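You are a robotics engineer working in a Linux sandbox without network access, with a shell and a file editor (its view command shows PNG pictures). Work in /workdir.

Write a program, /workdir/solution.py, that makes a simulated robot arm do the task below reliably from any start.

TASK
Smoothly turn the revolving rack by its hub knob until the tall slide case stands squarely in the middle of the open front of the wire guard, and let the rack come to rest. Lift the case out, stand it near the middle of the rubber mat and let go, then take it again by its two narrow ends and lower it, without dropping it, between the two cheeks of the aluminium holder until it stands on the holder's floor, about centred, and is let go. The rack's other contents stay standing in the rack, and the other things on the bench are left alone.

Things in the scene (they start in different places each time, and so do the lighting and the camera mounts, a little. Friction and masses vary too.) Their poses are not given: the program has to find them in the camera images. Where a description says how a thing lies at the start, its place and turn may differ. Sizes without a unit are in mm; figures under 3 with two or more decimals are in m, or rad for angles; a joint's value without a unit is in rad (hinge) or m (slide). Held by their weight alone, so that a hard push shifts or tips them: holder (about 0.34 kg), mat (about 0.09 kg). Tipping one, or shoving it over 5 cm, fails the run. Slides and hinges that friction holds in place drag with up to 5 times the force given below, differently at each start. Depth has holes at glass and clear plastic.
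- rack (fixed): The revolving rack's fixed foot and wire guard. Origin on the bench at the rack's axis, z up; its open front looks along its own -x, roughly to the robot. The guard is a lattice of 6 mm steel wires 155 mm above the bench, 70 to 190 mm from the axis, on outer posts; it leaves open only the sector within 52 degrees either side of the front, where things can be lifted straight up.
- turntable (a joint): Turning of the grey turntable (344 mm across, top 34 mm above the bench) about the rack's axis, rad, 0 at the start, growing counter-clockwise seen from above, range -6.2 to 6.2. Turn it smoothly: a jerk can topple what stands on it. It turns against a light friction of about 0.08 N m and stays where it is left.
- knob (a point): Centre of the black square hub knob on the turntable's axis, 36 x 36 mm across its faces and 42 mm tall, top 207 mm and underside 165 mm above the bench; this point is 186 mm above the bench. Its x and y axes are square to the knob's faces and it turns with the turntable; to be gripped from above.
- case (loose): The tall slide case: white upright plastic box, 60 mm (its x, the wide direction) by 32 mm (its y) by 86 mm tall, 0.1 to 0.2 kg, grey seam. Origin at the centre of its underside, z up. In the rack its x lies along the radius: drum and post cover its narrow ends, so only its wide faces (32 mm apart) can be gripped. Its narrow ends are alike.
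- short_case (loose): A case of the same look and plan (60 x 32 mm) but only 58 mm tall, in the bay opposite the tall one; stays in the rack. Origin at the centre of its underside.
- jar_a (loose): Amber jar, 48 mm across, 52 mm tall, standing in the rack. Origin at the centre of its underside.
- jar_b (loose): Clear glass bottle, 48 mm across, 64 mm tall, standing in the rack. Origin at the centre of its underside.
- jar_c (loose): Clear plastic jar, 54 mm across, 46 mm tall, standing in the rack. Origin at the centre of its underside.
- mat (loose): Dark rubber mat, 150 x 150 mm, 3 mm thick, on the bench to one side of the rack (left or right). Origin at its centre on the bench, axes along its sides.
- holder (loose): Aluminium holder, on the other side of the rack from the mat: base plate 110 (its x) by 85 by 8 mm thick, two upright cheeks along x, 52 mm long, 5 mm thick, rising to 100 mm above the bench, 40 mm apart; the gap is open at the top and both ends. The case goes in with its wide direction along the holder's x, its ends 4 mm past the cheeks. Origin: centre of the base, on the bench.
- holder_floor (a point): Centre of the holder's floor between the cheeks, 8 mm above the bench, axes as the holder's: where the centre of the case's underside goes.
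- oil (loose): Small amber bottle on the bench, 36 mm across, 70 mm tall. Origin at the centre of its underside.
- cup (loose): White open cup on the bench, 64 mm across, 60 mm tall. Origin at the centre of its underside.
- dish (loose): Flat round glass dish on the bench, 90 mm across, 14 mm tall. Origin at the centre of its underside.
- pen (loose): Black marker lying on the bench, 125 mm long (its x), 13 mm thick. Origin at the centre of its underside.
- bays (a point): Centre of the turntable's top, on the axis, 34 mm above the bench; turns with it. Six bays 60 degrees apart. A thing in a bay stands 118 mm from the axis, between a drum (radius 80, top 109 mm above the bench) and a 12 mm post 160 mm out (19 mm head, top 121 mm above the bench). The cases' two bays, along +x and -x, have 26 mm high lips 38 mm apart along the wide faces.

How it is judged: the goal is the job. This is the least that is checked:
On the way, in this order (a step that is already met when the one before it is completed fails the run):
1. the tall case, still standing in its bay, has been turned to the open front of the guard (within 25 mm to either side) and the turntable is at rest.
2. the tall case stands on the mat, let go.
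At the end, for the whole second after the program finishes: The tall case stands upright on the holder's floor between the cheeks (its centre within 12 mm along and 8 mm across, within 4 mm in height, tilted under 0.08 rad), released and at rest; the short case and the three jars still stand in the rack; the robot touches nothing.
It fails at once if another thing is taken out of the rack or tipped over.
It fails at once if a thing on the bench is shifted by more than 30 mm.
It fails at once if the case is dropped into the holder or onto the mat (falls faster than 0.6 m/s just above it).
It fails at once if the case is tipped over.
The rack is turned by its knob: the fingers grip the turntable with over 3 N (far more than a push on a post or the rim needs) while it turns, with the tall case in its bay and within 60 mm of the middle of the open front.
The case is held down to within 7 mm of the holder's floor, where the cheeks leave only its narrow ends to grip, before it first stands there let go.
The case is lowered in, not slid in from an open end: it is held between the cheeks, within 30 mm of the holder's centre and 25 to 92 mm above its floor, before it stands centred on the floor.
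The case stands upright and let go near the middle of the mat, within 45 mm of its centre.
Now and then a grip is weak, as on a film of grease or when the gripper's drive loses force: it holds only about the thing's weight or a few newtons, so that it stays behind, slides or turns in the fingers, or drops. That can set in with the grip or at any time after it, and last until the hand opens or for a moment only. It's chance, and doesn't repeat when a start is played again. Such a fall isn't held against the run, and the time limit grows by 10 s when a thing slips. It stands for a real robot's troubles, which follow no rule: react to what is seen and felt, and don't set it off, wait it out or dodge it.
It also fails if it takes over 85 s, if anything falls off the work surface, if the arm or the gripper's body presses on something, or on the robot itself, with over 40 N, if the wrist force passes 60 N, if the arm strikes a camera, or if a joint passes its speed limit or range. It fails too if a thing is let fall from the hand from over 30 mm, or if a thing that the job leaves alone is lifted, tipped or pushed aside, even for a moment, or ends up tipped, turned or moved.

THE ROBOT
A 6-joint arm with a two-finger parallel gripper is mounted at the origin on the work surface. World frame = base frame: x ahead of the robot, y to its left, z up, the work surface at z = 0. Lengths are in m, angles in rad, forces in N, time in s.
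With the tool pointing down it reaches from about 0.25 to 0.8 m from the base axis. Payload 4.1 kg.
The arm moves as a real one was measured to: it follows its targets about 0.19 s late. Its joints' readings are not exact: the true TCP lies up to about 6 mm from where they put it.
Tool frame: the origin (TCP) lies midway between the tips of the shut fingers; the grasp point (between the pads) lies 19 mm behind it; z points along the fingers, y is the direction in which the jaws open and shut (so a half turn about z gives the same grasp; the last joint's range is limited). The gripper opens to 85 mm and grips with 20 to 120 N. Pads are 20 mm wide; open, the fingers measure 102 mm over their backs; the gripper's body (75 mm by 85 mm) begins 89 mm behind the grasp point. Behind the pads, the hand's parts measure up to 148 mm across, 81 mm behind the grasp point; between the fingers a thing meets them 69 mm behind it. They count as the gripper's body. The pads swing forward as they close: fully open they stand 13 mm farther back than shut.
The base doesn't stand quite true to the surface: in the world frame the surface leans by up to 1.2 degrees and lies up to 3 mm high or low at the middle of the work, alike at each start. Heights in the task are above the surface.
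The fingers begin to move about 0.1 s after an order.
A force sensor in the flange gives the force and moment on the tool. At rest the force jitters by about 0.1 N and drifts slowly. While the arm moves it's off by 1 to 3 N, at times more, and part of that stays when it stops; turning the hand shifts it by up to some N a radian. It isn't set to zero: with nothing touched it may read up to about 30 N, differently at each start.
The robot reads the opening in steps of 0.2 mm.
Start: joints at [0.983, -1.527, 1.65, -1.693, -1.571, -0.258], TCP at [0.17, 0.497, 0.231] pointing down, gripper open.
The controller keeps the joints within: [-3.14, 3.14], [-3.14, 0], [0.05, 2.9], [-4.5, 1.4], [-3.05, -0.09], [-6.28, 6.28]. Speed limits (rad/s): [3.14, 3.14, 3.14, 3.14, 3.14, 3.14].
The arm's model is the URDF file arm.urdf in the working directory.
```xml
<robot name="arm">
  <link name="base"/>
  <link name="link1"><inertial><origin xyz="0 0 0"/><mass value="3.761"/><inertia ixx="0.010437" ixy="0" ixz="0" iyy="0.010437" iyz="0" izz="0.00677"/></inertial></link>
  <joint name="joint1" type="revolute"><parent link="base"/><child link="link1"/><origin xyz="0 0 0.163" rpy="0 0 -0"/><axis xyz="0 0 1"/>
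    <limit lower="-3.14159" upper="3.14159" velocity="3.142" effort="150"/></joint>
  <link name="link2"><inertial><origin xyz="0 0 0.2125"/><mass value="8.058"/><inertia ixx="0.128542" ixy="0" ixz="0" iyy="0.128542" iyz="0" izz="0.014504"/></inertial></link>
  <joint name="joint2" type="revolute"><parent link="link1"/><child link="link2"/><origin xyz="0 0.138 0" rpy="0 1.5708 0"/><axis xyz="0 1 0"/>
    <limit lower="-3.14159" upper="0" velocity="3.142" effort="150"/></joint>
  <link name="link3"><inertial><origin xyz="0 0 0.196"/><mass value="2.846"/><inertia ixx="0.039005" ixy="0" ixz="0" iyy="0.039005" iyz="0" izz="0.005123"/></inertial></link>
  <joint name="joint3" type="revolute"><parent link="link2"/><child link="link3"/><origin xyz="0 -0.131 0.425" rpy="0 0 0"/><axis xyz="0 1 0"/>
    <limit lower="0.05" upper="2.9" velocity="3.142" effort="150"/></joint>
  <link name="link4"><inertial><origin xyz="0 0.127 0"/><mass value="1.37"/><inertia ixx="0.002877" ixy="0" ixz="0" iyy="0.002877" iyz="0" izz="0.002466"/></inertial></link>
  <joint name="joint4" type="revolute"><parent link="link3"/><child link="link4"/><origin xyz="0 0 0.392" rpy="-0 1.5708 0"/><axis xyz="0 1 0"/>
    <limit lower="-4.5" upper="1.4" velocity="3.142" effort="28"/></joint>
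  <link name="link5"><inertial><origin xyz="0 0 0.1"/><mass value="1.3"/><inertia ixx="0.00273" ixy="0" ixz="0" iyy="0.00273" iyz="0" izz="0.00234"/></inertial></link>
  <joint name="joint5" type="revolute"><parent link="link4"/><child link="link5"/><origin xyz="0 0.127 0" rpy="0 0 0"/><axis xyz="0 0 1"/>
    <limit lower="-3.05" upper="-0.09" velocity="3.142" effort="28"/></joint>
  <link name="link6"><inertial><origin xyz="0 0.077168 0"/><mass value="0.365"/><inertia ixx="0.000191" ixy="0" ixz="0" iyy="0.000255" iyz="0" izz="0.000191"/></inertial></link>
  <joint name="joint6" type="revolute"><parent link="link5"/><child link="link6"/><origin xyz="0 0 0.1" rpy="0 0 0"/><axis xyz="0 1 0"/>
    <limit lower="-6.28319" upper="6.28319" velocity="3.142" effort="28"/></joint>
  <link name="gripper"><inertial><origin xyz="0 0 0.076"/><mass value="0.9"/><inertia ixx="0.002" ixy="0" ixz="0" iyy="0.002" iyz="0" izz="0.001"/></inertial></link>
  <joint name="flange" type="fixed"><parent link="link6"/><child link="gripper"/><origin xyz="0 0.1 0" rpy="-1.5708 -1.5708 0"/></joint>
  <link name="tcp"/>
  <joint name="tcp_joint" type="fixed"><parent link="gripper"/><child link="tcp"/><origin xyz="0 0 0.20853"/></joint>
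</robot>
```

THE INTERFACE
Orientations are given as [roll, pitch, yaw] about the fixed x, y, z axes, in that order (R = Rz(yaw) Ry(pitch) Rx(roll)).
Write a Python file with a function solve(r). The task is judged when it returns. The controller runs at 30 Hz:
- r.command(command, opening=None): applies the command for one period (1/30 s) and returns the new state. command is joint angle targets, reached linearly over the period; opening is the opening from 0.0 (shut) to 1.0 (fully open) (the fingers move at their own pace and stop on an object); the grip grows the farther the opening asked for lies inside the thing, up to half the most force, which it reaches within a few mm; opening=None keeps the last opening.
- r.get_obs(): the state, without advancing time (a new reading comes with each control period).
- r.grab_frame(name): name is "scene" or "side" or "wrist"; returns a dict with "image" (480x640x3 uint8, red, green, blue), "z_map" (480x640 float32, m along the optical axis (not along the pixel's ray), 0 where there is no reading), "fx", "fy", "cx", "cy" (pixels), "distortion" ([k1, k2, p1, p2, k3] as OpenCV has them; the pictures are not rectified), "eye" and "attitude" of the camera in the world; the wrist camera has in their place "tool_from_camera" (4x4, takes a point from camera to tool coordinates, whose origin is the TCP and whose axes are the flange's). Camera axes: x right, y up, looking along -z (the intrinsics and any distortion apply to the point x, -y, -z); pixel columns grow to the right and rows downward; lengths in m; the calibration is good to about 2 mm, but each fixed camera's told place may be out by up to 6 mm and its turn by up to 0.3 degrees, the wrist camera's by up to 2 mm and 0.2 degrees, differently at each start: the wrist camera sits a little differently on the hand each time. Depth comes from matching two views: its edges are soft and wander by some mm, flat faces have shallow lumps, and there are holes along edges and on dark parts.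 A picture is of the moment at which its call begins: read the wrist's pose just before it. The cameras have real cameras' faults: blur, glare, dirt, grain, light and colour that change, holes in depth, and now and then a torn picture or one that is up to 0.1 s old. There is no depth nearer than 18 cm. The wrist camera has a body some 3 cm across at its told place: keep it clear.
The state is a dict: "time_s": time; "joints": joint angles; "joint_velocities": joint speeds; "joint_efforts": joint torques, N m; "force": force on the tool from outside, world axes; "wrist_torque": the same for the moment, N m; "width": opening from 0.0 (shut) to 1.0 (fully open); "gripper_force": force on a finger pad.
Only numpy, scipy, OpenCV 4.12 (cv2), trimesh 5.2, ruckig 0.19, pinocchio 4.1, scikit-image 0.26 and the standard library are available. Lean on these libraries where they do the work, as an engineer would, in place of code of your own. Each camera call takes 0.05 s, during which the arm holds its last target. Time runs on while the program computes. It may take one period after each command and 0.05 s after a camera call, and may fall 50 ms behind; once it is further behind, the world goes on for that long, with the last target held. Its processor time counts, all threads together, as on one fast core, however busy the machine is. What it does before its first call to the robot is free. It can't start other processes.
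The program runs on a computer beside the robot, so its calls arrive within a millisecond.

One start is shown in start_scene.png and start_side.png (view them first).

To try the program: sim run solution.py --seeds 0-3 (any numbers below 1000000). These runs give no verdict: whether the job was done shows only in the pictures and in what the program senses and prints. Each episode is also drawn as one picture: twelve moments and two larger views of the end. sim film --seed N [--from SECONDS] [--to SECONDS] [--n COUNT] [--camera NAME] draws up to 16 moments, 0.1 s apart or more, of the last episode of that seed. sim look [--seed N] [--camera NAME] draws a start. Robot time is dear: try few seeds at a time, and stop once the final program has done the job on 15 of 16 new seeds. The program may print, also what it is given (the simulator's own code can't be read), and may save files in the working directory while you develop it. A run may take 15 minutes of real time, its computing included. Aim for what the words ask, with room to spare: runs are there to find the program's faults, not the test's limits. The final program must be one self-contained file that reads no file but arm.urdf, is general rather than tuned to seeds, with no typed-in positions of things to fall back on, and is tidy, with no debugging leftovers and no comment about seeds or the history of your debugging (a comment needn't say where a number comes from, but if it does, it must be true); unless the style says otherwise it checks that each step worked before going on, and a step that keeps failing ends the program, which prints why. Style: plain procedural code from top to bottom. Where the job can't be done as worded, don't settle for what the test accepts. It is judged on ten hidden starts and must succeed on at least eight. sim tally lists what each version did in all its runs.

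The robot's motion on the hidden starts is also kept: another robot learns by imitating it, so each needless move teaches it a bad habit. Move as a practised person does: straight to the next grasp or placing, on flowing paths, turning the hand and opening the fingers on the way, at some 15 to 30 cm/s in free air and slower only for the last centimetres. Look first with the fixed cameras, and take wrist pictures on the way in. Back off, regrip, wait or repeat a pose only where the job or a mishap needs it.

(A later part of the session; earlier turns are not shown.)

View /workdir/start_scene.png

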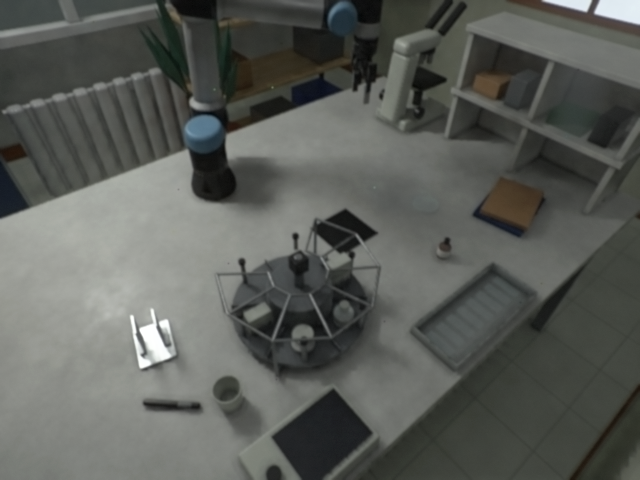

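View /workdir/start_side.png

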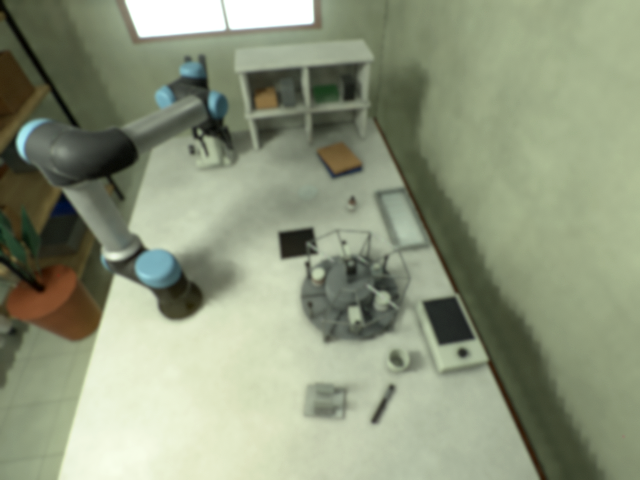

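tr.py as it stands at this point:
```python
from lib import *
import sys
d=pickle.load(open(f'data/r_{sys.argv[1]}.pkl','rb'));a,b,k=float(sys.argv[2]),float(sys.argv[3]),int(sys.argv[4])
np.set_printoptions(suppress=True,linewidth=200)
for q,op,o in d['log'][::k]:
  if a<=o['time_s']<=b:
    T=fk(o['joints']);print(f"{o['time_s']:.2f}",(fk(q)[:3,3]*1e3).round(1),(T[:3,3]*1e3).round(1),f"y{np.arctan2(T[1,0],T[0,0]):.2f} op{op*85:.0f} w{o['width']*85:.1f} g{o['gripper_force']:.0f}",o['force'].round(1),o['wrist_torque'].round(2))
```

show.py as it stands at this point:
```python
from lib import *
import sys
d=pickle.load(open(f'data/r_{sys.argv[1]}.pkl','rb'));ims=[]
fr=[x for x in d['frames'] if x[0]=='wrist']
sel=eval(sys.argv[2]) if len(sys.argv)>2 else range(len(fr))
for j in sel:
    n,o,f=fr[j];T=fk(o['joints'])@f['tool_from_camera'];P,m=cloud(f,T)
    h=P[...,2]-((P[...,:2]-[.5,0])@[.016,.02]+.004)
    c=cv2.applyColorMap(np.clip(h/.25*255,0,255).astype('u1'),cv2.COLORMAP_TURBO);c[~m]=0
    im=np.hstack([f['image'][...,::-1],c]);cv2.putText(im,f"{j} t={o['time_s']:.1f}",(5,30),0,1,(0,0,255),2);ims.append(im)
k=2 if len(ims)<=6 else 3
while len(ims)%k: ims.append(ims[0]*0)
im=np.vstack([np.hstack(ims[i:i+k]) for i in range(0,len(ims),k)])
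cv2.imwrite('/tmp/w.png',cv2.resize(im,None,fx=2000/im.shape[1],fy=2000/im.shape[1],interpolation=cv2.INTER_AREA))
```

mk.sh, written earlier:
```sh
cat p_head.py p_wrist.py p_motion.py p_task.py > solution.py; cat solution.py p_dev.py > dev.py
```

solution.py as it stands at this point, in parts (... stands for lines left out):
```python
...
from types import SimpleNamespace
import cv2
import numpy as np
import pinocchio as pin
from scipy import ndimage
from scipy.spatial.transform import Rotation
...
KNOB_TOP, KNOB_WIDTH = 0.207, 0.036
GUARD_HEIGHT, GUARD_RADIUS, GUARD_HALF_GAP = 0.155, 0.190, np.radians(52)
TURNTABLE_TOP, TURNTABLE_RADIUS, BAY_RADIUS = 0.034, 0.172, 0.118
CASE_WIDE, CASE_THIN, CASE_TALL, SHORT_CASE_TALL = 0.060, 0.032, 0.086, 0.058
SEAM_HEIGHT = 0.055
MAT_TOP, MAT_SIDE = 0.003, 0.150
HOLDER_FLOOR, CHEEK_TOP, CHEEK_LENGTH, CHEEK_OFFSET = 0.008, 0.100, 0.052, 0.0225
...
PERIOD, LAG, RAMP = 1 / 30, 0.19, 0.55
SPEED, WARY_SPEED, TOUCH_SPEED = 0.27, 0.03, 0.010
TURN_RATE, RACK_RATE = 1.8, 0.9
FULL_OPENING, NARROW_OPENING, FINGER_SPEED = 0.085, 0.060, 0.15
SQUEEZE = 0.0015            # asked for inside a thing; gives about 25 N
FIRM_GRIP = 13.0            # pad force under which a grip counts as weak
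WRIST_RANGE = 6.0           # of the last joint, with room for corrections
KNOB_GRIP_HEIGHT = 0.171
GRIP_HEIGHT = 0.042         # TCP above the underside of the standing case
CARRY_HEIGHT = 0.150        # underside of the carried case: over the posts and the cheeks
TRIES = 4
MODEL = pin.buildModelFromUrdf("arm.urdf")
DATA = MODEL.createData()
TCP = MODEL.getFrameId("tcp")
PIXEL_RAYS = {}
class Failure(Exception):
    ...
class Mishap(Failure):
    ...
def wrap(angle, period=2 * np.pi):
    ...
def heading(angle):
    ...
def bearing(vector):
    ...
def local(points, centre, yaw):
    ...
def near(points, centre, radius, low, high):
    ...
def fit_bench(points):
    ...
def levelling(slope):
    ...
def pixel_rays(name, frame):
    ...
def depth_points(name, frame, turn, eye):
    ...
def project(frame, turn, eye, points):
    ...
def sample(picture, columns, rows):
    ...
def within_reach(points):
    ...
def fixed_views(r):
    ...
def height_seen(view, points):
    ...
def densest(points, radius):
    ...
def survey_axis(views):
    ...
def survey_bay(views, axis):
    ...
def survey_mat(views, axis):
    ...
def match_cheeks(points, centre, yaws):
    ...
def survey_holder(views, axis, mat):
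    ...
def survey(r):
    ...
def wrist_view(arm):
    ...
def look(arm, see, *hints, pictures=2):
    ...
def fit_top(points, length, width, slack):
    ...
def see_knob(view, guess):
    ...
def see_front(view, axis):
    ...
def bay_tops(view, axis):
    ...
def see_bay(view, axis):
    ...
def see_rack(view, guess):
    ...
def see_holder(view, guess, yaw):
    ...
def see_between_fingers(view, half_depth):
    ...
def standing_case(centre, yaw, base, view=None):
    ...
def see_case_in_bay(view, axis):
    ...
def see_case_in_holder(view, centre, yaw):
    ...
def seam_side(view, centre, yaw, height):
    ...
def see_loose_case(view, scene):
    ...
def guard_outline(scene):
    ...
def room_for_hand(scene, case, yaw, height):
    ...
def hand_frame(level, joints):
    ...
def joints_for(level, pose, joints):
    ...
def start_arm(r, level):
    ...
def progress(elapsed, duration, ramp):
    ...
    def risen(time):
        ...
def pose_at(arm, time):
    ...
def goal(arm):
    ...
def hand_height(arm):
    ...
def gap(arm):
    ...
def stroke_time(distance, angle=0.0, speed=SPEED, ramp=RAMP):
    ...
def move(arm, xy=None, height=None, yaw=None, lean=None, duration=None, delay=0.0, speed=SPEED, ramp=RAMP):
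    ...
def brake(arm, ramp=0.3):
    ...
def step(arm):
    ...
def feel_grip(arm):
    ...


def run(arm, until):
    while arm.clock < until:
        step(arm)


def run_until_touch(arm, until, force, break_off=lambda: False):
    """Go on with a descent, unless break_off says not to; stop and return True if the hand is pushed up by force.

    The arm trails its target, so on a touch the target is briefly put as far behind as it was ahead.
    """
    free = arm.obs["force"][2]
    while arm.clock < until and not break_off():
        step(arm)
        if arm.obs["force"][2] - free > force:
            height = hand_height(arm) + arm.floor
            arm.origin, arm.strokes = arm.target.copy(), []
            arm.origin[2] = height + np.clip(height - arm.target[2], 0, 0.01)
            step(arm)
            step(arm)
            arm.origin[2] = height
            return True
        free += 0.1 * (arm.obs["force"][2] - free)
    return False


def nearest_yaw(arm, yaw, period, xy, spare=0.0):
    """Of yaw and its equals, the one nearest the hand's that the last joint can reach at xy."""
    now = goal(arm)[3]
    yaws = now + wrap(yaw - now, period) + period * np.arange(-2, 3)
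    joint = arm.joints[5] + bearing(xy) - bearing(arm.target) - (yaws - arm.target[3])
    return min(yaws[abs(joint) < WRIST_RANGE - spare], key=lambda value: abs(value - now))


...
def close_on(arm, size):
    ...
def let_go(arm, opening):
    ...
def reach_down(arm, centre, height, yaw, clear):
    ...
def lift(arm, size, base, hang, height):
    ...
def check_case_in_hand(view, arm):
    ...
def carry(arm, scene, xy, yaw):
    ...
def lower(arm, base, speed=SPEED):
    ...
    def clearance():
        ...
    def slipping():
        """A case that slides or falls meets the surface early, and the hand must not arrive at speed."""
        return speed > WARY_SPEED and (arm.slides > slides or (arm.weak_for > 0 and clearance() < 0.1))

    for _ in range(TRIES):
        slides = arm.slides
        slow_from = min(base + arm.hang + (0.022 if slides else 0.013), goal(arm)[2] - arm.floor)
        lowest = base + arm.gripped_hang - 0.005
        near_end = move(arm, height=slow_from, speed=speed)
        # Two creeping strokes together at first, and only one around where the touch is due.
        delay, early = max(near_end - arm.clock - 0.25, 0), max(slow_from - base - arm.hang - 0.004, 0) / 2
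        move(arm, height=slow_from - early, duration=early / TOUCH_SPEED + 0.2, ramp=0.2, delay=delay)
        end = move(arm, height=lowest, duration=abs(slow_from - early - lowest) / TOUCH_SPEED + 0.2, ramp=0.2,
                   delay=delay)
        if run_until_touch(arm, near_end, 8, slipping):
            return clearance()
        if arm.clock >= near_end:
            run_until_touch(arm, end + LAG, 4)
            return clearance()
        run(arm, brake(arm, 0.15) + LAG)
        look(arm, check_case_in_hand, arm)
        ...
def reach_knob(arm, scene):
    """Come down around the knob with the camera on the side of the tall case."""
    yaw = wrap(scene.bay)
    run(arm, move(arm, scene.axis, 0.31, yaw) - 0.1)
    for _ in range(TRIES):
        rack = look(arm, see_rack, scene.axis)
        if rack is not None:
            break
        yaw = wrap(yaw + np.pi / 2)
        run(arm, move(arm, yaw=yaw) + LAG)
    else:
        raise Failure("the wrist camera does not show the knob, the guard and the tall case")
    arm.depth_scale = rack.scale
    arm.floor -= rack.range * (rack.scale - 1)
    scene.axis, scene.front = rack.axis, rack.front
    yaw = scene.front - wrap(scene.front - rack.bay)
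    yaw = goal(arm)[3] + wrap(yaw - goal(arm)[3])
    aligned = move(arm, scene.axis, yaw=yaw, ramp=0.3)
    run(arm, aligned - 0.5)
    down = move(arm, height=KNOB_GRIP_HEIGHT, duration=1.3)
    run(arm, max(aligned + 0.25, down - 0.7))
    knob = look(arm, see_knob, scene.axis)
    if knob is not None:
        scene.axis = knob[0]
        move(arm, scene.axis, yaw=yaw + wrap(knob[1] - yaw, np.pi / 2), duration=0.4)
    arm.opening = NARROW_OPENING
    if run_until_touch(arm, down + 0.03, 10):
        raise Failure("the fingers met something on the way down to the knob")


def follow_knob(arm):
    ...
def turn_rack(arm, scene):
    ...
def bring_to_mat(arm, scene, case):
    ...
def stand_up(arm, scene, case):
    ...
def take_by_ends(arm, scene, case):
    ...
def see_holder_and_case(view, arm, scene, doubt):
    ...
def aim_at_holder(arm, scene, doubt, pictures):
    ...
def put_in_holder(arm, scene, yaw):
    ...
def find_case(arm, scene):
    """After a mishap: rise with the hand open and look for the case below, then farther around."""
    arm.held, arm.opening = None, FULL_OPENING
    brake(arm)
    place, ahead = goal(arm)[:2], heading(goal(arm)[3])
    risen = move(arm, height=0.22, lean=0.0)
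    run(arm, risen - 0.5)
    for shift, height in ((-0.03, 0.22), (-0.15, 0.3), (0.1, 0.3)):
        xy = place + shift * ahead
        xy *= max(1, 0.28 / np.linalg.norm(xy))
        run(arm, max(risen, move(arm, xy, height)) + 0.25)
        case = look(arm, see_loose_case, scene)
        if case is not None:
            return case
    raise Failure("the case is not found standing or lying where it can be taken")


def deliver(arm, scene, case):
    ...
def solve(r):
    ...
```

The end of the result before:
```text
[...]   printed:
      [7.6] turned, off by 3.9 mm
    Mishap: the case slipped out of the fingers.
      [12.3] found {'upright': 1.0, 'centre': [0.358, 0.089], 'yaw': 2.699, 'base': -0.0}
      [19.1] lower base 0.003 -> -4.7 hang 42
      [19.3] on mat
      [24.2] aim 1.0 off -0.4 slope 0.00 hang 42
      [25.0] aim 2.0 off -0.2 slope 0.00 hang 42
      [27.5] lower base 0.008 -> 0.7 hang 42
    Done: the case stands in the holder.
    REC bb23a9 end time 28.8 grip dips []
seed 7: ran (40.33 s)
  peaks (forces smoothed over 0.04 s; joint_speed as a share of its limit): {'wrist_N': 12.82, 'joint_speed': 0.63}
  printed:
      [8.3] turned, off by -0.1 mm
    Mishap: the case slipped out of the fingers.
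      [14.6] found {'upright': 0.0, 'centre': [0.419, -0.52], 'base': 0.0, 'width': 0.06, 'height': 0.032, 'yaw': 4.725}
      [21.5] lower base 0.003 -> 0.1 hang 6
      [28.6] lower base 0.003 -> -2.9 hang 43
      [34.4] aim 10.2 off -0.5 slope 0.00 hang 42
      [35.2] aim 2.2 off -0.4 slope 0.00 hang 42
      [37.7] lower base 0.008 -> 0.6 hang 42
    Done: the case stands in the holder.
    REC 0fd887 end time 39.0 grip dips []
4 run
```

```bash
cd /workdir; cp $(sim film --seed 8 --from 20.0 --to 20.67 --n 8 --camera wrist | cut -d' ' -f2) /tmp/b.png; python tr.py bb23a9 12.2 19.4 6 | cut -c1-110; python show.py bb23a9 "range(3,6)"
```

View /tmp/b.png

View /tmp/w.png

```text
12.33 [467.9 238.9 229.5] [467.4 238.7 229.1] y-2.92 op85 w85.1 g0 [-0.   0.1 -3.4] [-0.04 -0.05  0.  ]
12.58 [461.9 230.6 229.3] [467.1 237.9 229.4] y-2.92 op60 w71.8 g0 [ 0.4  1.7 -3.8] [ 0.01 -0.08 -0.01]
12.78 [439.7 200.1 228.5] [458.1 225.1 229.1] y-2.98 op60 w60.0 g0 [ 0.4  1.3 -3.7] [ 0.04 -0.11 -0.02]
12.98 [408.4 157.  227.5] [435.1 192.8 228.8] y-3.12 op60 w60.0 g0 [ 2.5 -1.2 -3.4] [-0.04 -0.07  0.  ]
13.18 [378.  115.1 226.4] [405.  150.7 228. ] y2.99 op60 w60.0 g0 [ 2.1  0.9 -3.3] [-0.08 -0.06 -0.02]
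13.38 [359.6  89.8 221.3] [376.9 112.1 226.6] y2.82 op60 w60.0 g0 [ 1.9 -0.7 -3.9] [-0.18  0.01 -0.03]
13.58 [356.2  85.5 196.3] [361.   91.1 217.4] y2.73 op60 w60.0 g0 [ 1.2 -2.3 -2.9] [-0.17  0.02 -0.01]
13.78 [356.5  86.3 154.2] [357.4  86.3 189.4] y2.70 op60 w60.0 g0 [ 2.4 -2.3 -3. ] [-0.13 -0.03  0.01]
13.98 [356.8  87.2 110.2] [357.4  86.4 148.5] y2.70 op60 w60.0 g0 [ 2.9 -1.4 -2.5] [-0.13 -0.04 -0.01]
14.18 [357.1  88.   70.2] [357.7  87.2 105.1] y2.70 op60 w60.0 g0 [ 5.1 -2.4 -2.5] [-0.11 -0.05 -0.02]
14.38 [357.2  88.4  50.3] [357.5  88.   69. ] y2.70 op60 w60.0 g0 [ 2.1 -1.9 -3.8] [-0.11 -0.05  0.01]
14.58 [357.2  88.5  48. ] [357.2  88.4  51.9] y2.70 op60 w60.0 g0 [ 2.6 -1.  -4. ] [-0.1  -0.02 -0.02]
14.78 [357.2  88.5  48. ] [357.2  88.4  48.5] y2.70 op30 w46.7 g0 [ 3.  -1.7 -3.2] [-0.1  -0.04 -0.02]
14.98 [357.2  88.5  48. ] [357.5  88.4  48.3] y2.70 op30 w31.0 g26 [ 0.6 -0.5  4.5] [-0.06  0.6  -0.04]
15.18 [357.2  88.3  53.5] [357.2  88.4  48.5] y2.70 op30 w31.0 g25 [ 2.5 -1.4 -5. ] [-0.11 -0.02 -0.02]
15.38 [357.   87.7  84.1] [356.9  88.3  58.6] y2.70 op30 w31.0 g25 [ 3.5 -2.4 -5.8] [-0.12 -0.06 -0.02]
15.58 [356.6  86.7 135.7] [357.4  87.5  92.2] y2.70 op30 w31.0 g25 [ 1.9 -2.4 -6.5] [-0.11 -0.06 -0.  ]
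15.78 [356.3  85.8 180.1] [357.7  86.4 141.1] y2.70 op30 w31.0 g25 [ 2.7 -1.6 -6.3] [-0.11 -0.06 -0.01]
15.98 [358.9  90.  197.4] [357.3  86.1 180. ] y2.70 op30 w31.0 g25 [ 2.4 -2.3 -4.2] [-0.16 -0.04 -0.01]
16.18 [373.5 115.2 198.9] [361.7  94.3 195.5] y2.70 op30 w31.0 g25 [ 1.1 -1.8 -4.4] [-0.22  0.02 -0.01]
16.38 [398.2 157.7 199.9] [377.9 121.6 199. ] y2.70 op30 w31.0 g25 [ 2.6 -2.4 -4.7] [-0.2  -0.   -0.01]
16.58 [423.4 201.1 200.9] [401.9 162.4 200.5] y2.70 op30 w31.0 g25 [ 2.4 -2.1 -5.1] [-0.12 -0.06 -0.02]
16.83 [441.9 233.1 190.9] [428.8 208.9 200.2] y2.70 op30 w31.0 g25 [ 3.3 -0.4 -5.2] [ 0.01 -0.1  -0.01]
17.03 [444.  237.  153.1] [441.1 231.  184.4] y2.70 op30 w31.0 g25 [ 3.9 -1.2 -3.1] [ 0.01 -0.08 -0.02]
17.23 [444.3 238.  103.5] [444.4 236.7 145.2] y2.70 op30 w31.0 g25 [ 3.1 -2.  -4.6] [-0.08 -0.05 -0.01]
17.43 [444.5 238.6  72.7] [444.8 238.1 100.3] y2.70 op30 w31.0 g25 [ 2.4 -1.7 -5.3] [-0.09 -0.03  0.  ]
17.63 [444.6 238.8  64.2] [444.5 238.6  73.8] y2.70 op30 w31.0 g25 [ 2.4 -1.5 -5.3] [-0.09 -0.05 -0.01]
17.83 [444.6 238.9  60.2] [444.5 238.8  64.5] y2.70 op30 w31.0 g25 [ 2.7 -0.6 -4.1] [-0.1  -0.03 -0.02]
18.03 [444.6 238.9  57.3] [444.6 238.9  59.9] y2.70 op30 w31.0 g25 [ 2.4 -1.3 -4.4] [-0.09 -0.04 -0.01]
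18.23 [444.7 239.   55.3] [444.6 238.9  57.1] y2.70 op30 w31.0 g25 [ 2.6 -2.2 -4. ] [-0.08 -0.04 -0.01]
18.43 [444.7 239.   53.3] [444.8 238.9  55.2] y2.70 op30 w31.0 g26 [ 1.7 -3.2 -0.4] [-0.41  0.14  0.01]
18.63 [444.7 239.1  51.3] [444.8 238.9  53.2] y2.70 op30 w31.0 g28 [ 2.4 -2.7 -0.3] [-0.45  0.13 -0.01]
18.83 [444.7 239.1  49.5] [444.9 239.   51.2] y2.70 op30 w31.0 g29 [ 1.9 -2.9 -0.1] [-0.44  0.12  0.02]
19.03 [444.7 239.1  49.3] [444.9 239.   49.8] y2.70 op30 w31.0 g31 [ 2.1 -4.   0.3] [-0.44  0.11  0.01]
19.23 [444.7 239.1  49.3] [444.9 239.   49.6] y2.70 op85 w31.0 g31 [ 2.4 -3.9 -0.1] [-0.45  0.14  0.01]
```

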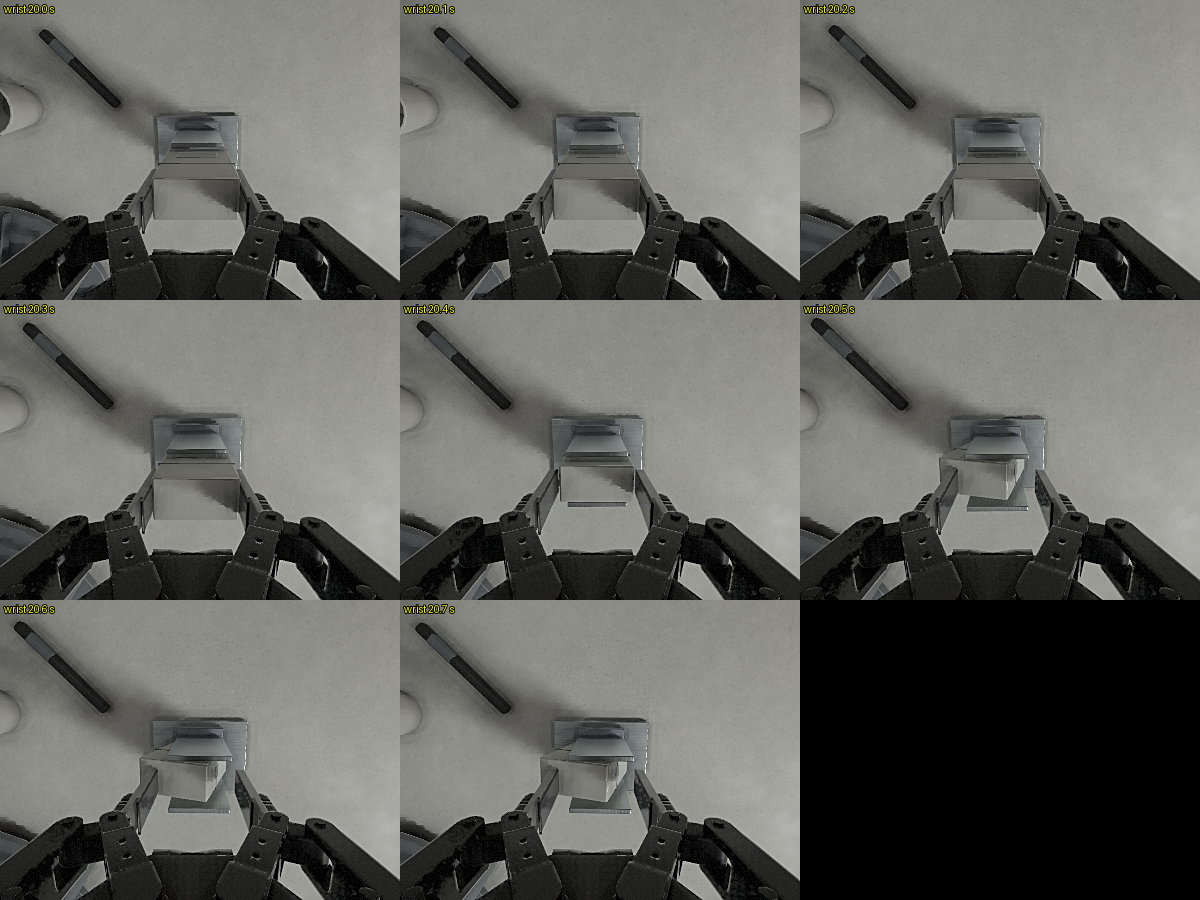

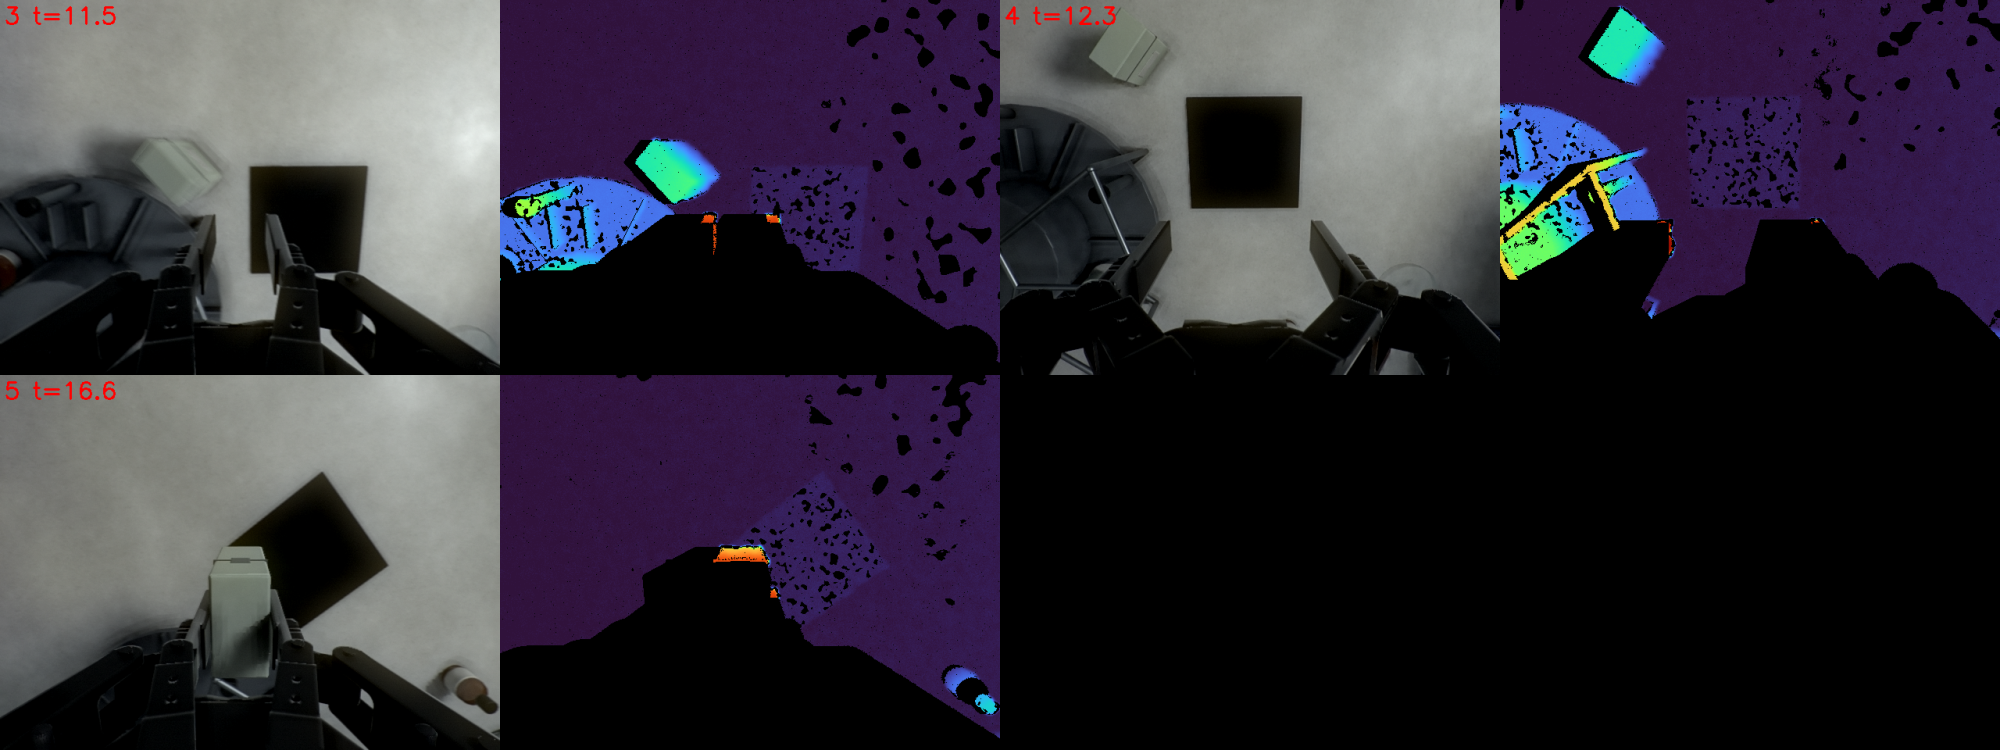

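```bash
cd /workdir; python - <<'E'
def sub(p,a,b):
    s=open(p).read();assert a in s,(p,a);open(p,'w').write(s.replace(a,b))
s=open('p_motion.py').read()
a=s.index("def run_until_touch");b=s.index("def nearest_yaw")
s=s[:a]+'''def halt(arm):
    """Stop a descent as fast as the arm can: it trails its target, so that is briefly put behind it."""
    here = hand_height(arm) + arm.floor
    arm.origin, arm.strokes = arm.target.copy(), []
    move(arm, height=hand_height(arm) + np.clip(here - arm.target[2], 0, 0.015), duration=PERIOD / 2)
    move(arm, height=hand_height(arm), duration=PERIOD / 2, delay=2 * PERIOD)
    run(arm, arm.clock + 2.5 * PERIOD)


def run_until_touch(arm, until, force, break_off=lambda: False):
    """Go on with a descent, unless break_off says not to; halt and return True if force pushes the hand up."""
    free = arm.obs["force"][2]
    while arm.clock < until and not break_off():
        step(arm)
        if arm.obs["force"][2] - free > force:
            halt(arm)
            return True
        free += 0.1 * (arm.obs["force"][2] - free)
    return False


'''+s[b:]
open('p_motion.py','w').write(s)
sub('p_task.py','''        run(arm, brake(arm, 0.15) + LAG)
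''','''        halt(arm)
        run(arm, arm.clock + LAG)
''')
sub('p_task.py','''    brake(arm)
    place, ahead''','''    if arm.target[2] - arm.floor < hand_height(arm) - 0.003:
        halt(arm)
    else:
        brake(arm)
    place, ahead''')
sub('p_task.py','''    yaw = scene.front - wrap(scene.front - rack.bay)
    yaw = goal(arm)[3] + wrap(yaw - goal(arm)[3])
''','''    yaw += wrap(rack.bay - yaw)
''')
E
sh mk.sh; cp dev.py fault.py; cat >> fault.py <<'E'
FAULTS = {'b21b0a': [(20.45, .25, 63)], '870c8e': [(20.2, .35, 63)]}
E
sim run fault.py --seeds 6,8 | grep -v drawn; sed -n '/^# -* motion/,$p' solution.py; awk 'length>120' solution.py
```

```text
seed 6: ran (23.92 s)
  peaks (forces smoothed over 0.04 s; joint_speed as a share of its limit): {'wrist_N': 24.49, 'joint_speed': 0.57}
  printed:
      [7.4] turned, off by 0.9 mm
      [13.4] lower base 0.003 -> 0.9 hang 42
      [13.5] on mat
      [18.5] aim 3.5 off 0.4 slope 0.00 hang 42
      [19.3] aim 2.2 off 0.6 slope 0.00 hang 42
      [21.4] lower base 0.008 -> -18.9 hang 95
    Done: the case stands in the holder.
    REC b21b0a end time 22.6 grip dips []
seed 8: ran (51.55 s, 0.07 s of it while the program computed)
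  peaks (forces smoothed over 0.04 s; joint_speed as a share of its limit): {'wrist_N': 16.09, 'joint_speed': 0.62}
  printed:
      [7.7] turned, off by 5.6 mm
      [13.4] lower base 0.003 -> 1.4 hang 42
      [13.5] on mat
      [18.5] aim 5.4 off -0.2 slope 0.00 hang 42
      [19.3] aim 1.5 off -0.1 slope 0.00 hang 42
      [20.8] lower base 0.008 -> 7.2 hang 91
    Mishap: the case does not stand centred in the holder.
      [22.9] found {'upright': 0.0, 'centre': [0.538, -0.373], 'base': 0.0, 'width': 0.032, 'height': 0.06, 'yaw': 0.471}
      [31.3] lower base 0.003 -> 0.1 hang 28
      [38.5] lower base 0.003 -> -1.3 hang 43
      [45.5] aim 0.4 off -1.1 slope 0.00 hang 42
      [46.2] aim 2.2 off -1.2 slope 0.00 hang 42
      [48.8] lower base 0.008 -> 0.6 hang 42
    Done: the case stands in the holder.
    REC 870c8e end time 50.2 grip dips []
2 run
# ---------------------------------------------------------------- motion

def hand_frame(level, joints):
    """The tool's 4x4 pose in the levelled frame."""
    pin.framesForwardKinematics(MODEL, DATA, np.asarray(joints))
    frame = DATA.oMf[TCP].homogeneous.copy()
    frame[:3] = level @ frame[:3]
    return frame


def joints_for(level, pose, joints):
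    """Inverse kinematics by Newton steps from the nearby joints."""
    cos, sin = heading(pose[3])
    down = np.array([[cos, sin, 0], [sin, -cos, 0], [0, 0, -1]])
    turn = level.T @ pin.exp3(np.array([pose[5], pose[6], 0.0])) @ down @ pin.exp3(np.array([0.0, pose[4], 0.0]))
    place = level.T @ pose[:3]
    for _ in range(4):
        pin.framesForwardKinematics(MODEL, DATA, joints)
        tool = DATA.oMf[TCP]
        error = np.r_[place - tool.translation, pin.log3(turn @ tool.rotation.T)]
        jacobian = pin.computeFrameJacobian(MODEL, DATA, joints, TCP, pin.LOCAL_WORLD_ALIGNED)
        joints = joints + np.linalg.solve(jacobian, error)
    return joints


def start_arm(r, level):
    """The record of the arm's path, its hand and what it holds."""
    obs = r.get_obs()
    frame = hand_frame(level, obs["joints"])
    pose = np.r_[frame[:3, 3], bearing(frame[:, 0]), 0.0, frame[1, 2], -frame[0, 2]]
    return SimpleNamespace(r=r, level=level, obs=obs, joints=np.array(obs["joints"]),
                           origin=pose, target=pose, strokes=[], clock=0.0, late=0.0,
                           floor=0.0, tilt=np.zeros(2), depth_scale=1.0,
                           opening=FULL_OPENING, held=None, weak_for=0, slides=0,
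                           gripped_hang=0.0, hang=0.0, offset=0.0, slope=0.0)


def progress(elapsed, duration, ramp):
    """Share of a stroke done: the speed rises and falls along half cosines and is level between."""
    def risen(time):
        time = max(time, 0.0)
        return time - ramp / 2 if time > ramp else time / 2 - ramp / (2 * np.pi) * np.sin(np.pi * time / ramp)
    return (risen(elapsed) - risen(elapsed - duration + ramp)) / (duration - ramp)


def pose_at(arm, time):
    return arm.origin + sum(change * progress(time - start, duration, ramp)
                            for start, duration, ramp, change in arm.strokes)


def goal(arm):
    """The pose at which the strokes under way will end."""
    return arm.origin + sum(change for *_, change in arm.strokes)


def hand_height(arm):
    """Measured height of the TCP above the bench."""
    return hand_frame(arm.level, arm.obs["joints"])[2, 3] - arm.floor


def gap(arm):
    return arm.obs["width"] * FULL_OPENING


def stroke_time(distance, angle=0.0, speed=SPEED, ramp=RAMP):
    cruise = max(distance / speed, angle / TURN_RATE)
    return cruise + ramp if cruise > ramp else max(2 * np.sqrt(cruise * ramp), 0.25)


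def move(arm, xy=None, height=None, yaw=None, lean=None, duration=None, delay=0.0, speed=SPEED, ramp=RAMP):
    """Add a stroke that takes the goal to the given values, and return when it will be over."""
    start = goal(arm)
    end = start.copy()
    if xy is not None:
        end[:2] = xy
    if height is not None:
        end[2] = height + arm.floor
    if yaw is not None:
        end[3] = yaw
    if lean is not None:
        end[4] = lean
    end[5:] = arm.tilt
    change = end - start
    if duration is None:
        duration = stroke_time(np.linalg.norm(change[:3]), abs(change[3]) + 2.5 * abs(change[4]), speed, ramp)
    arm.strokes.append((arm.clock + delay, duration, min(ramp, duration / 2), change))
    return arm.clock + delay + duration


def brake(arm, ramp=0.3):
    """Replace the strokes under way by a smooth stop, and return when it will be over."""
    now = pose_at(arm, arm.clock)
    change = (pose_at(arm, arm.clock + PERIOD) - now) / PERIOD * ramp
    arm.origin, arm.strokes = now - change / 2, [(arm.clock - ramp, 2 * ramp, ramp, change)]
    return arm.clock + ramp


def step(arm):
    """Command one period. Time lost to a picture is made up over the next few."""
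    arm.late = min(arm.late + arm.r.get_obs()["time_s"] - arm.obs["time_s"], 0.1)
    catch_up = min(arm.late, PERIOD / 2)
    arm.late -= catch_up
    arm.clock += PERIOD + catch_up
    arm.origin = arm.origin + sum(s[3] for s in arm.strokes if arm.clock >= s[0] + s[1])
    arm.strokes = [s for s in arm.strokes if arm.clock < s[0] + s[1]]
    arm.target = pose_at(arm, arm.clock)
    arm.joints = joints_for(arm.level, arm.target, arm.joints)
    arm.obs = arm.r.command(arm.joints, arm.opening / FULL_OPENING)
    if arm.held is not None:
        feel_grip(arm)


def feel_grip(arm):
    """Follow the grip on the case: note when it is weak or has been, and notice when the case is gone."""
    if arm.obs["gripper_force"] > FIRM_GRIP:
        arm.slides += arm.weak_for > 0
        arm.weak_for = 0
        return
    arm.weak_for += 1
    if arm.obs["gripper_force"] < 1 and gap(arm) < arm.held - 0.7 * SQUEEZE:
        arm.held = None
        raise Mishap("the case slipped out of the fingers")


def run(arm, until):
    while arm.clock < until:
        step(arm)


def halt(arm):
    """Stop a descent as fast as the arm can: it trails its target, so that is briefly put behind it."""
    here = hand_height(arm) + arm.floor
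    arm.origin, arm.strokes = arm.target.copy(), []
    move(arm, height=hand_height(arm) + np.clip(here - arm.target[2], 0, 0.015), duration=PERIOD / 2)
    move(arm, height=hand_height(arm), duration=PERIOD / 2, delay=2 * PERIOD)
    run(arm, arm.clock + 2.5 * PERIOD)


def run_until_touch(arm, until, force, break_off=lambda: False):
    """Go on with a descent, unless break_off says not to; halt and return True if force pushes the hand up."""
    free = arm.obs["force"][2]
    while arm.clock < until and not break_off():
        step(arm)
        if arm.obs["force"][2] - free > force:
            halt(arm)
            return True
        free += 0.1 * (arm.obs["force"][2] - free)
    return False


def nearest_yaw(arm, yaw, period, xy, spare=0.0):
    """Of yaw and its equals, the one nearest the hand's that the last joint can reach at xy."""
    now = goal(arm)[3]
    yaws = now + wrap(yaw - now, period) + period * np.arange(-2, 3)
    joint = arm.joints[5] + bearing(xy) - bearing(arm.target) - (yaws - arm.target[3])
    return min(yaws[abs(joint) < WRIST_RANGE - spare], key=lambda value: abs(value - now))


# ---------------------------------------------------------------- the hand's skills

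def close_on(arm, size):
    """Grip a thing of this size, opening and closing again if the grip is weak."""
    for _ in range(TRIES):
        arm.opening = size - SQUEEZE
        deadline, firm_for = arm.clock + (gap(arm) - size) / FINGER_SPEED + 0.45, 0
        while arm.clock < deadline:
            step(arm)
            firm = arm.obs["gripper_force"] > FIRM_GRIP and abs(gap(arm) - size) < 0.004
            firm_for = firm_for + 1 if firm else 0
            if firm_for == 3:
                return
        if arm.obs["gripper_force"] < 0.5:
            raise Mishap("the fingers closed on nothing")
        print("The grip is weak or askew: gripping again.")
        let_go(arm, min(size + 0.024, FULL_OPENING))
        run(arm, arm.clock + 0.15)
    raise Failure("no firm grip")


def let_go(arm, opening):
    """Open the fingers; returns as soon as they are off the thing."""
    arm.held, arm.opening = None, opening
    start = gap(arm)
    for _ in range(30):
        step(arm)
        if gap(arm) > min(start + 0.008, opening - 0.002):
            return
    raise Failure("the fingers do not open")


def reach_down(arm, centre, height, yaw, clear):
    """Bring the open hand over centre and down to height; the descent begins once it is within clear."""
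    if np.linalg.norm(centre) < 0.19:
        raise Failure("the case has come down too near the robot's base")
    across = move(arm, centre, yaw=yaw, lean=0.0)
    while arm.clock < across and (np.linalg.norm(arm.target[:2] - centre) > clear or abs(arm.target[3] - yaw) > 0.3):
        step(arm)
    if run_until_touch(arm, max(across, move(arm, height=height, speed=0.22)) + 0.03, 10):
        raise Mishap("the fingers met something on the way down")


def lift(arm, size, base, hang, height):
    """Grip the case and raise its underside to height; returns just before it gets there."""
    for _ in range(TRIES):
        close_on(arm, size)
        arm.held, arm.weak_for, arm.slides, arm.offset, arm.slope = size, 0, 0, 0.0, 0.0
        arm.hang = arm.gripped_hang = hang
        end = move(arm, height=height + hang)
        while arm.clock < end - 0.42 and arm.weak_for <= 3:
            step(arm)
        if arm.weak_for <= 3:
            return
        print("The grip went weak: putting the case back to grip it again.")
        run(arm, brake(arm, 0.2) + LAG)
        arm.hang = min(hand_height(arm) - base, hang + 0.03)
        lower(arm, base, speed=WARY_SPEED)
        let_go(arm, size + 0.024)
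        run(arm, move(arm, height=base + hang) + 0.05)
    raise Failure("the grip keeps going weak")


def check_case_in_hand(view, arm):
    """Note how the upright case now sits in the hand; a slide under 5 mm is lost in the noise."""
    seat = see_between_fingers(view, (CASE_WIDE + CASE_THIN - arm.held) / 2)
    if seat is not None:
        arm.offset, arm.slope = seat.offset, seat.slope
        if seat.hang > arm.hang + 0.005:
            arm.hang = seat.hang
    return seat


def carry(arm, scene, xy, yaw):
    """Start across to xy on a path bowed just enough to pass the guard; returns when it will be over."""
    start, outward = goal(arm), heading(scene.front)
    duration = stroke_time(1.05 * np.linalg.norm(xy - start[:2]), abs(yaw - start[3]))
    times, ramp = np.linspace(0, duration, 25), min(RAMP, duration / 2)
    line = start[:2] + np.outer([progress(time, duration, ramp) for time in times], xy - start[:2])
    swell = np.outer([progress(min(time, duration - time), duration / 2, duration / 4) for time in times], outward)
    guard = guard_outline(scene)
    for bow in np.arange(0, 0.13, 0.01):
        path = line + bow * swell
        from_guard = np.linalg.norm(path[:, None] - guard, axis=2).min(axis=1)
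        from_axis = np.linalg.norm(path - scene.axis, axis=1)
        if (from_guard.min() > min(0.065, from_guard[0] - 0.005, from_guard[-1] - 0.005)
                and from_axis.min() > min(TURNTABLE_RADIUS + 0.05, from_axis[0] - 0.005)):
            break
    move(arm, start[:2] + bow * outward, duration=duration / 2, ramp=duration / 4)
    move(arm, start[:2], duration=duration / 2, ramp=duration / 4, delay=duration / 2)
    return move(arm, xy, yaw=yaw, duration=duration)


def lower(arm, base, speed=SPEED):
    """Lower the held case to a surface, slowly for the last centimetre, until it is felt to touch.

    Returns how far above the surface its underside was expected to be when the descent ended.
    """
    def clearance():
        return hand_height(arm) - arm.hang - base

    def slipping():
        """A case that slides or falls meets the surface early, and the hand must not arrive at speed."""
        return speed > WARY_SPEED and (arm.slides > slides or (arm.weak_for > 0 and clearance() < 0.1))

    for _ in range(TRIES):
        slides = arm.slides
        slow_from = min(base + arm.hang + (0.022 if slides else 0.013), goal(arm)[2] - arm.floor)
        lowest = base + arm.gripped_hang - 0.005
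        near_end = move(arm, height=slow_from, speed=speed)
        # Two creeping strokes together at first, and only one around where the touch is due.
        delay, early = max(near_end - arm.clock - 0.25, 0), max(slow_from - base - arm.hang - 0.004, 0) / 2
        move(arm, height=slow_from - early, duration=early / TOUCH_SPEED + 0.2, ramp=0.2, delay=delay)
        end = move(arm, height=lowest, duration=abs(slow_from - early - lowest) / TOUCH_SPEED + 0.2, ramp=0.2,
                   delay=delay)
        if run_until_touch(arm, near_end, 8, slipping):
            return clearance()
        if arm.clock >= near_end:
            run_until_touch(arm, end + LAG, 4)
            return clearance()
        halt(arm)
        run(arm, arm.clock + LAG)
        look(arm, check_case_in_hand, arm)
        if arm.weak_for:
            speed = WARY_SPEED
    raise Failure("the case keeps sliding in the fingers")


# ---------------------------------------------------------------- the steps of the job

def reach_knob(arm, scene):
    """Come down around the knob with the camera on the side of the tall case."""
    yaw = wrap(scene.bay)
    run(arm, move(arm, scene.axis, 0.31, yaw) - 0.1)
    for _ in range(TRIES):
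        rack = look(arm, see_rack, scene.axis)
        if rack is not None:
            break
        yaw = wrap(yaw + np.pi / 2)
        run(arm, move(arm, yaw=yaw) + LAG)
    else:
        raise Failure("the wrist camera does not show the knob, the guard and the tall case")
    arm.depth_scale = rack.scale
    arm.floor -= rack.range * (rack.scale - 1)
    scene.axis, scene.front = rack.axis, rack.front
    yaw += wrap(rack.bay - yaw)
    aligned = move(arm, scene.axis, yaw=yaw, ramp=0.3)
    run(arm, aligned - 0.5)
    down = move(arm, height=KNOB_GRIP_HEIGHT, duration=1.3)
    run(arm, max(aligned + 0.25, down - 0.7))
    knob = look(arm, see_knob, scene.axis)
    if knob is not None:
        scene.axis = knob[0]
        move(arm, scene.axis, yaw=yaw + wrap(knob[1] - yaw, np.pi / 2), duration=0.4)
    arm.opening = NARROW_OPENING
    if run_until_touch(arm, down + 0.03, 10):
        raise Failure("the fingers met something on the way down to the knob")


def follow_knob(arm):
    """One period of turning. The grip is never quite on the axis, so the hand yields to where it is pulled."""
    step(arm)
    pull = hand_frame(arm.level, arm.obs["joints"])[:3, 3] - arm.target[:3]
    arm.origin = arm.origin + np.r_[0.3 * pull, 0, 0, 0, 0]


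def turn_rack(arm, scene):
    """Turn the tall case to the middle of the open front, let go of the knob and return the case."""
    bay = goal(arm)[3]
    close_on(arm, KNOB_WIDTH)
    for _ in range(TRIES + 1):
        turn = wrap(scene.front - bay)
        end = move(arm, yaw=goal(arm)[3] + turn, duration=abs(turn) / RACK_RATE + 0.7, ramp=0.7)
        while arm.clock < end and gap(arm) < KNOB_WIDTH + 0.004:
            follow_knob(arm)
        at_rest = brake(arm, 0.5) + LAG if arm.clock < end else end + 0.3
        while arm.clock < at_rest:
            follow_knob(arm)
        scene.axis = arm.target[:2]
        case = look(arm, see_case_in_bay, scene.axis)
        bay = look(arm, see_bay, scene.axis) if case is None else bearing(case.centre - scene.axis)
        if bay is None:
            raise Failure("the tall case is out of sight after turning the rack")
        if case is not None and abs(wrap(bay - scene.front)) < 0.07:
            let_go(arm, NARROW_OPENING)
            return case
        if arm.obs["gripper_force"] < FIRM_GRIP or gap(arm) > KNOB_WIDTH + 0.001:
            print("The knob slipped in the fingers: gripping it again.")
            let_go(arm, NARROW_OPENING + 0.01)
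            run(arm, move(arm, yaw=goal(arm)[3] + wrap(bay - goal(arm)[3])) + 0.05)
            close_on(arm, KNOB_WIDTH)
    raise Failure("the tall case does not come to the open front")


def bring_to_mat(arm, scene, case):
    """Take the standing case by its wide faces and stand it on the mat; the open hand stays around it."""
    yaw = nearest_yaw(arm, case.yaw, np.pi, scene.mat)
    if not room_for_hand(scene, case, yaw, case.base + GRIP_HEIGHT):
        raise Failure("there is no room for the hand around the case")
    arm.opening = NARROW_OPENING
    reach_down(arm, case.centre, case.base + GRIP_HEIGHT, yaw, clear=0.04)
    lift(arm, CASE_THIN, case.base, GRIP_HEIGHT, CARRY_HEIGHT)
    run(arm, arm.clock + 0.08)  # until it clears the post
    run(arm, carry(arm, scene, scene.mat, yaw) - 0.45)
    look(arm, check_case_in_hand, arm)
    move(arm, lean=-arm.slope)
    if lower(arm, MAT_TOP) > 0.05:
        raise Failure("the case met something above the mat")
    let_go(arm, FULL_OPENING)
    seat = look(arm, see_between_fingers, CASE_WIDE / 2, pictures=3)
    if seat is None:
        raise Mishap("the case does not stand where it was put on the mat")
    return standing_case(goal(arm)[:2] + seat.offset * heading(yaw), yaw, MAT_TOP)


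def stand_up(arm, scene, case):
    """Lay the fallen case on the mat, take it again with the hand leaning over its top end, and right it."""
    yaw = nearest_yaw(arm, case.yaw, np.pi, case.centre)
    top_side = np.sign(np.cos(yaw - case.yaw))
    hang = max(case.height - 0.032, 0.006)
    if not room_for_hand(scene, case, yaw, case.base + hang + 0.008):
        raise Failure("there is no room for the hand around the fallen case")
    reach_down(arm, case.centre, case.base + hang, yaw, clear=0.01)
    lift(arm, case.width, case.base, hang, CARRY_HEIGHT + 0.02)
    # The hand leans first to one side and then to the other of the way that leads off from rack and base.
    away = bearing(heading(bearing(scene.mat)) + heading(bearing(scene.mat - scene.axis)))
    choices = [(nearest_yaw(arm, away + swing + yaw - case.yaw, 2 * np.pi, scene.mat, spare=1.5), swing)
               for swing in (-np.pi / 3, np.pi / 3)]
    yaw, swing = min(choices, key=lambda choice: abs(choice[0] - yaw))
    run(arm, carry(arm, scene, scene.mat, yaw) - 0.3)
    wrist_view(arm)
    lower(arm, MAT_TOP)
    let_go(arm, FULL_OPENING)
    run(arm, move(arm, height=MAT_TOP + case.height / 2, lean=-top_side * np.pi / 4) + 0.1)
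    lift(arm, case.width, MAT_TOP, case.height / 2, MAT_TOP + 0.04)
    yaw += swing
    run(arm, move(arm, yaw=yaw, lean=top_side * np.pi / 4) - 0.2)
    arm.hang = arm.gripped_hang = CASE_TALL / 2
    lower(arm, MAT_TOP)
    let_go(arm, FULL_OPENING)
    run(arm, move(arm, height=MAT_TOP + GRIP_HEIGHT, lean=0.0) + LAG)
    seat = look(arm, see_between_fingers, case.height / 2, pictures=3)
    if seat is None or abs(seat.slope) > 0.15:
        raise Mishap("the case did not stay upright")
    wide = yaw if case.width == CASE_THIN else yaw + np.pi / 2
    return standing_case(goal(arm)[:2] + seat.offset * heading(yaw), wide, MAT_TOP)


def take_by_ends(arm, scene, case):
    """Grip the case by its narrow ends and lift it; returns the yaw for the holder.

    The camera is to lead the way there, unless the last joint cannot turn that far.
    """
    now = goal(arm)[3]
    yaw = nearest_yaw(arm, scene.holder_yaw + np.pi / 2, np.pi, scene.holder)
    route = scene.holder - case.centre
    if np.linalg.norm(route) > 0.2 and route @ heading(yaw) < 0:
        leading = nearest_yaw(arm, yaw + np.pi, 2 * np.pi, scene.holder)
        yaw = leading if abs(leading - now) < np.pi else yaw
    halfway = (now + yaw) / 2
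    grip_yaw = halfway + wrap(case.yaw + np.pi / 2 - halfway, np.pi)
    arm.opening = FULL_OPENING
    reach_down(arm, case.centre, case.base + GRIP_HEIGHT, grip_yaw, clear=0.02)
    lift(arm, CASE_WIDE, case.base, GRIP_HEIGHT, CARRY_HEIGHT)
    return yaw


def see_holder_and_case(view, arm, scene, doubt):
    """The holder, if it is seen within doubt of where it was thought to be; checks the held case too."""
    check_case_in_hand(view, arm)
    found = see_holder(view, scene.holder, scene.holder_yaw)
    return found if found is not None and np.linalg.norm(found[0] - scene.holder) < doubt else None


def aim_at_holder(arm, scene, doubt, pictures):
    """Look, and steer the case over the gap; returns the size of the correction and when it will be made."""
    found = look(arm, see_holder_and_case, arm, scene, doubt, pictures=pictures)
    if found is None:
        return None
    scene.holder, scene.holder_yaw = found
    before = goal(arm)
    yaw = before[3] + wrap(scene.holder_yaw + np.pi / 2 - before[3], np.pi)
    xy = scene.holder - arm.offset * heading(yaw)
    across = abs((xy - before[:2]) @ heading(yaw)) + abs(yaw - before[3]) * CHEEK_LENGTH / 2
    return across, move(arm, xy, yaw=yaw, lean=-arm.slope, ramp=0.4, speed=0.15)


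def put_in_holder(arm, scene, yaw):
    """Carry the case to the holder, line it up over the gap, lower it to the floor and let go."""
    end = carry(arm, scene, scene.holder, yaw)
    run(arm, end - 0.5)
    aim_at_holder(arm, scene, doubt=0.018, pictures=1)
    run(arm, end - 0.2)
    move(arm, height=CHEEK_TOP + 0.02 + arm.hang, duration=0.75)
    run(arm, end + 0.27)
    for _ in range(2 * TRIES):
        aim = aim_at_holder(arm, scene, doubt=0.04, pictures=2)
        if aim is None:
            back = scene.holder - 0.05 * heading(goal(arm)[3])
            run(arm, move(arm, back, CARRY_HEIGHT + arm.hang) + 0.3)
        elif aim[0] > 0.004:
            run(arm, aim[1] + 0.2)
        elif lower(arm, HOLDER_FLOOR, speed=0.09) < 0.05:
            break
        else:
            print("The case met a cheek: lining it up again.")
            run(arm, move(arm, height=CHEEK_TOP + 0.03 + arm.hang) + 0.3)
    else:
        raise Failure("the case cannot be lined up with the holder")
    let_go(arm, FULL_OPENING)
    run(arm, move(arm, height=0.18) + 0.1)
    case = look(arm, see_case_in_holder, scene.holder, scene.holder_yaw, pictures=3)
    if case is None or np.linalg.norm(case.centre - scene.holder) > 0.009:
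        raise Mishap("the case does not stand centred in the holder")


def find_case(arm, scene):
    """After a mishap: rise with the hand open and look for the case below, then farther around."""
    arm.held, arm.opening = None, FULL_OPENING
    if arm.target[2] - arm.floor < hand_height(arm) - 0.003:
        halt(arm)
    else:
        brake(arm)
    place, ahead = goal(arm)[:2], heading(goal(arm)[3])
    risen = move(arm, height=0.22, lean=0.0)
    run(arm, risen - 0.5)
    for shift, height in ((-0.03, 0.22), (-0.15, 0.3), (0.1, 0.3)):
        xy = place + shift * ahead
        xy *= max(1, 0.28 / np.linalg.norm(xy))
        run(arm, max(risen, move(arm, xy, height)) + 0.25)
        case = look(arm, see_loose_case, scene)
        if case is not None:
            return case
    raise Failure("the case is not found standing or lying where it can be taken")


def deliver(arm, scene, case):
    """From the rack by way of the mat to the holder, taking up again wherever a mishap leaves the case."""
    stood_on_mat = False
    for _ in range(TRIES + 1):
        try:
            if not case.upright:
                case = stand_up(arm, scene, case)
            elif (not (stood_on_mat or np.linalg.norm(case.centre - scene.mat) < 0.025)
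                  or case.base == TURNTABLE_TOP
                  or not room_for_hand(scene, case, case.yaw + np.pi / 2, case.base + GRIP_HEIGHT)):
                case = bring_to_mat(arm, scene, case)
            stood_on_mat = True
            put_in_holder(arm, scene, take_by_ends(arm, scene, case))
            return
        except Mishap as mishap:
            print(f"Mishap: {mishap}.")
            case = find_case(arm, scene)
    raise Failure("too many mishaps")


def solve(r):
    try:
        level, scene = survey(r)
        arm = start_arm(r, level)
        reach_knob(arm, scene)
        case = turn_rack(arm, scene)
        deliver(arm, scene, case)
        print("Done: the case stands in the holder.")
    except Failure as reason:
        print(f"Stopped: {reason}.")
```

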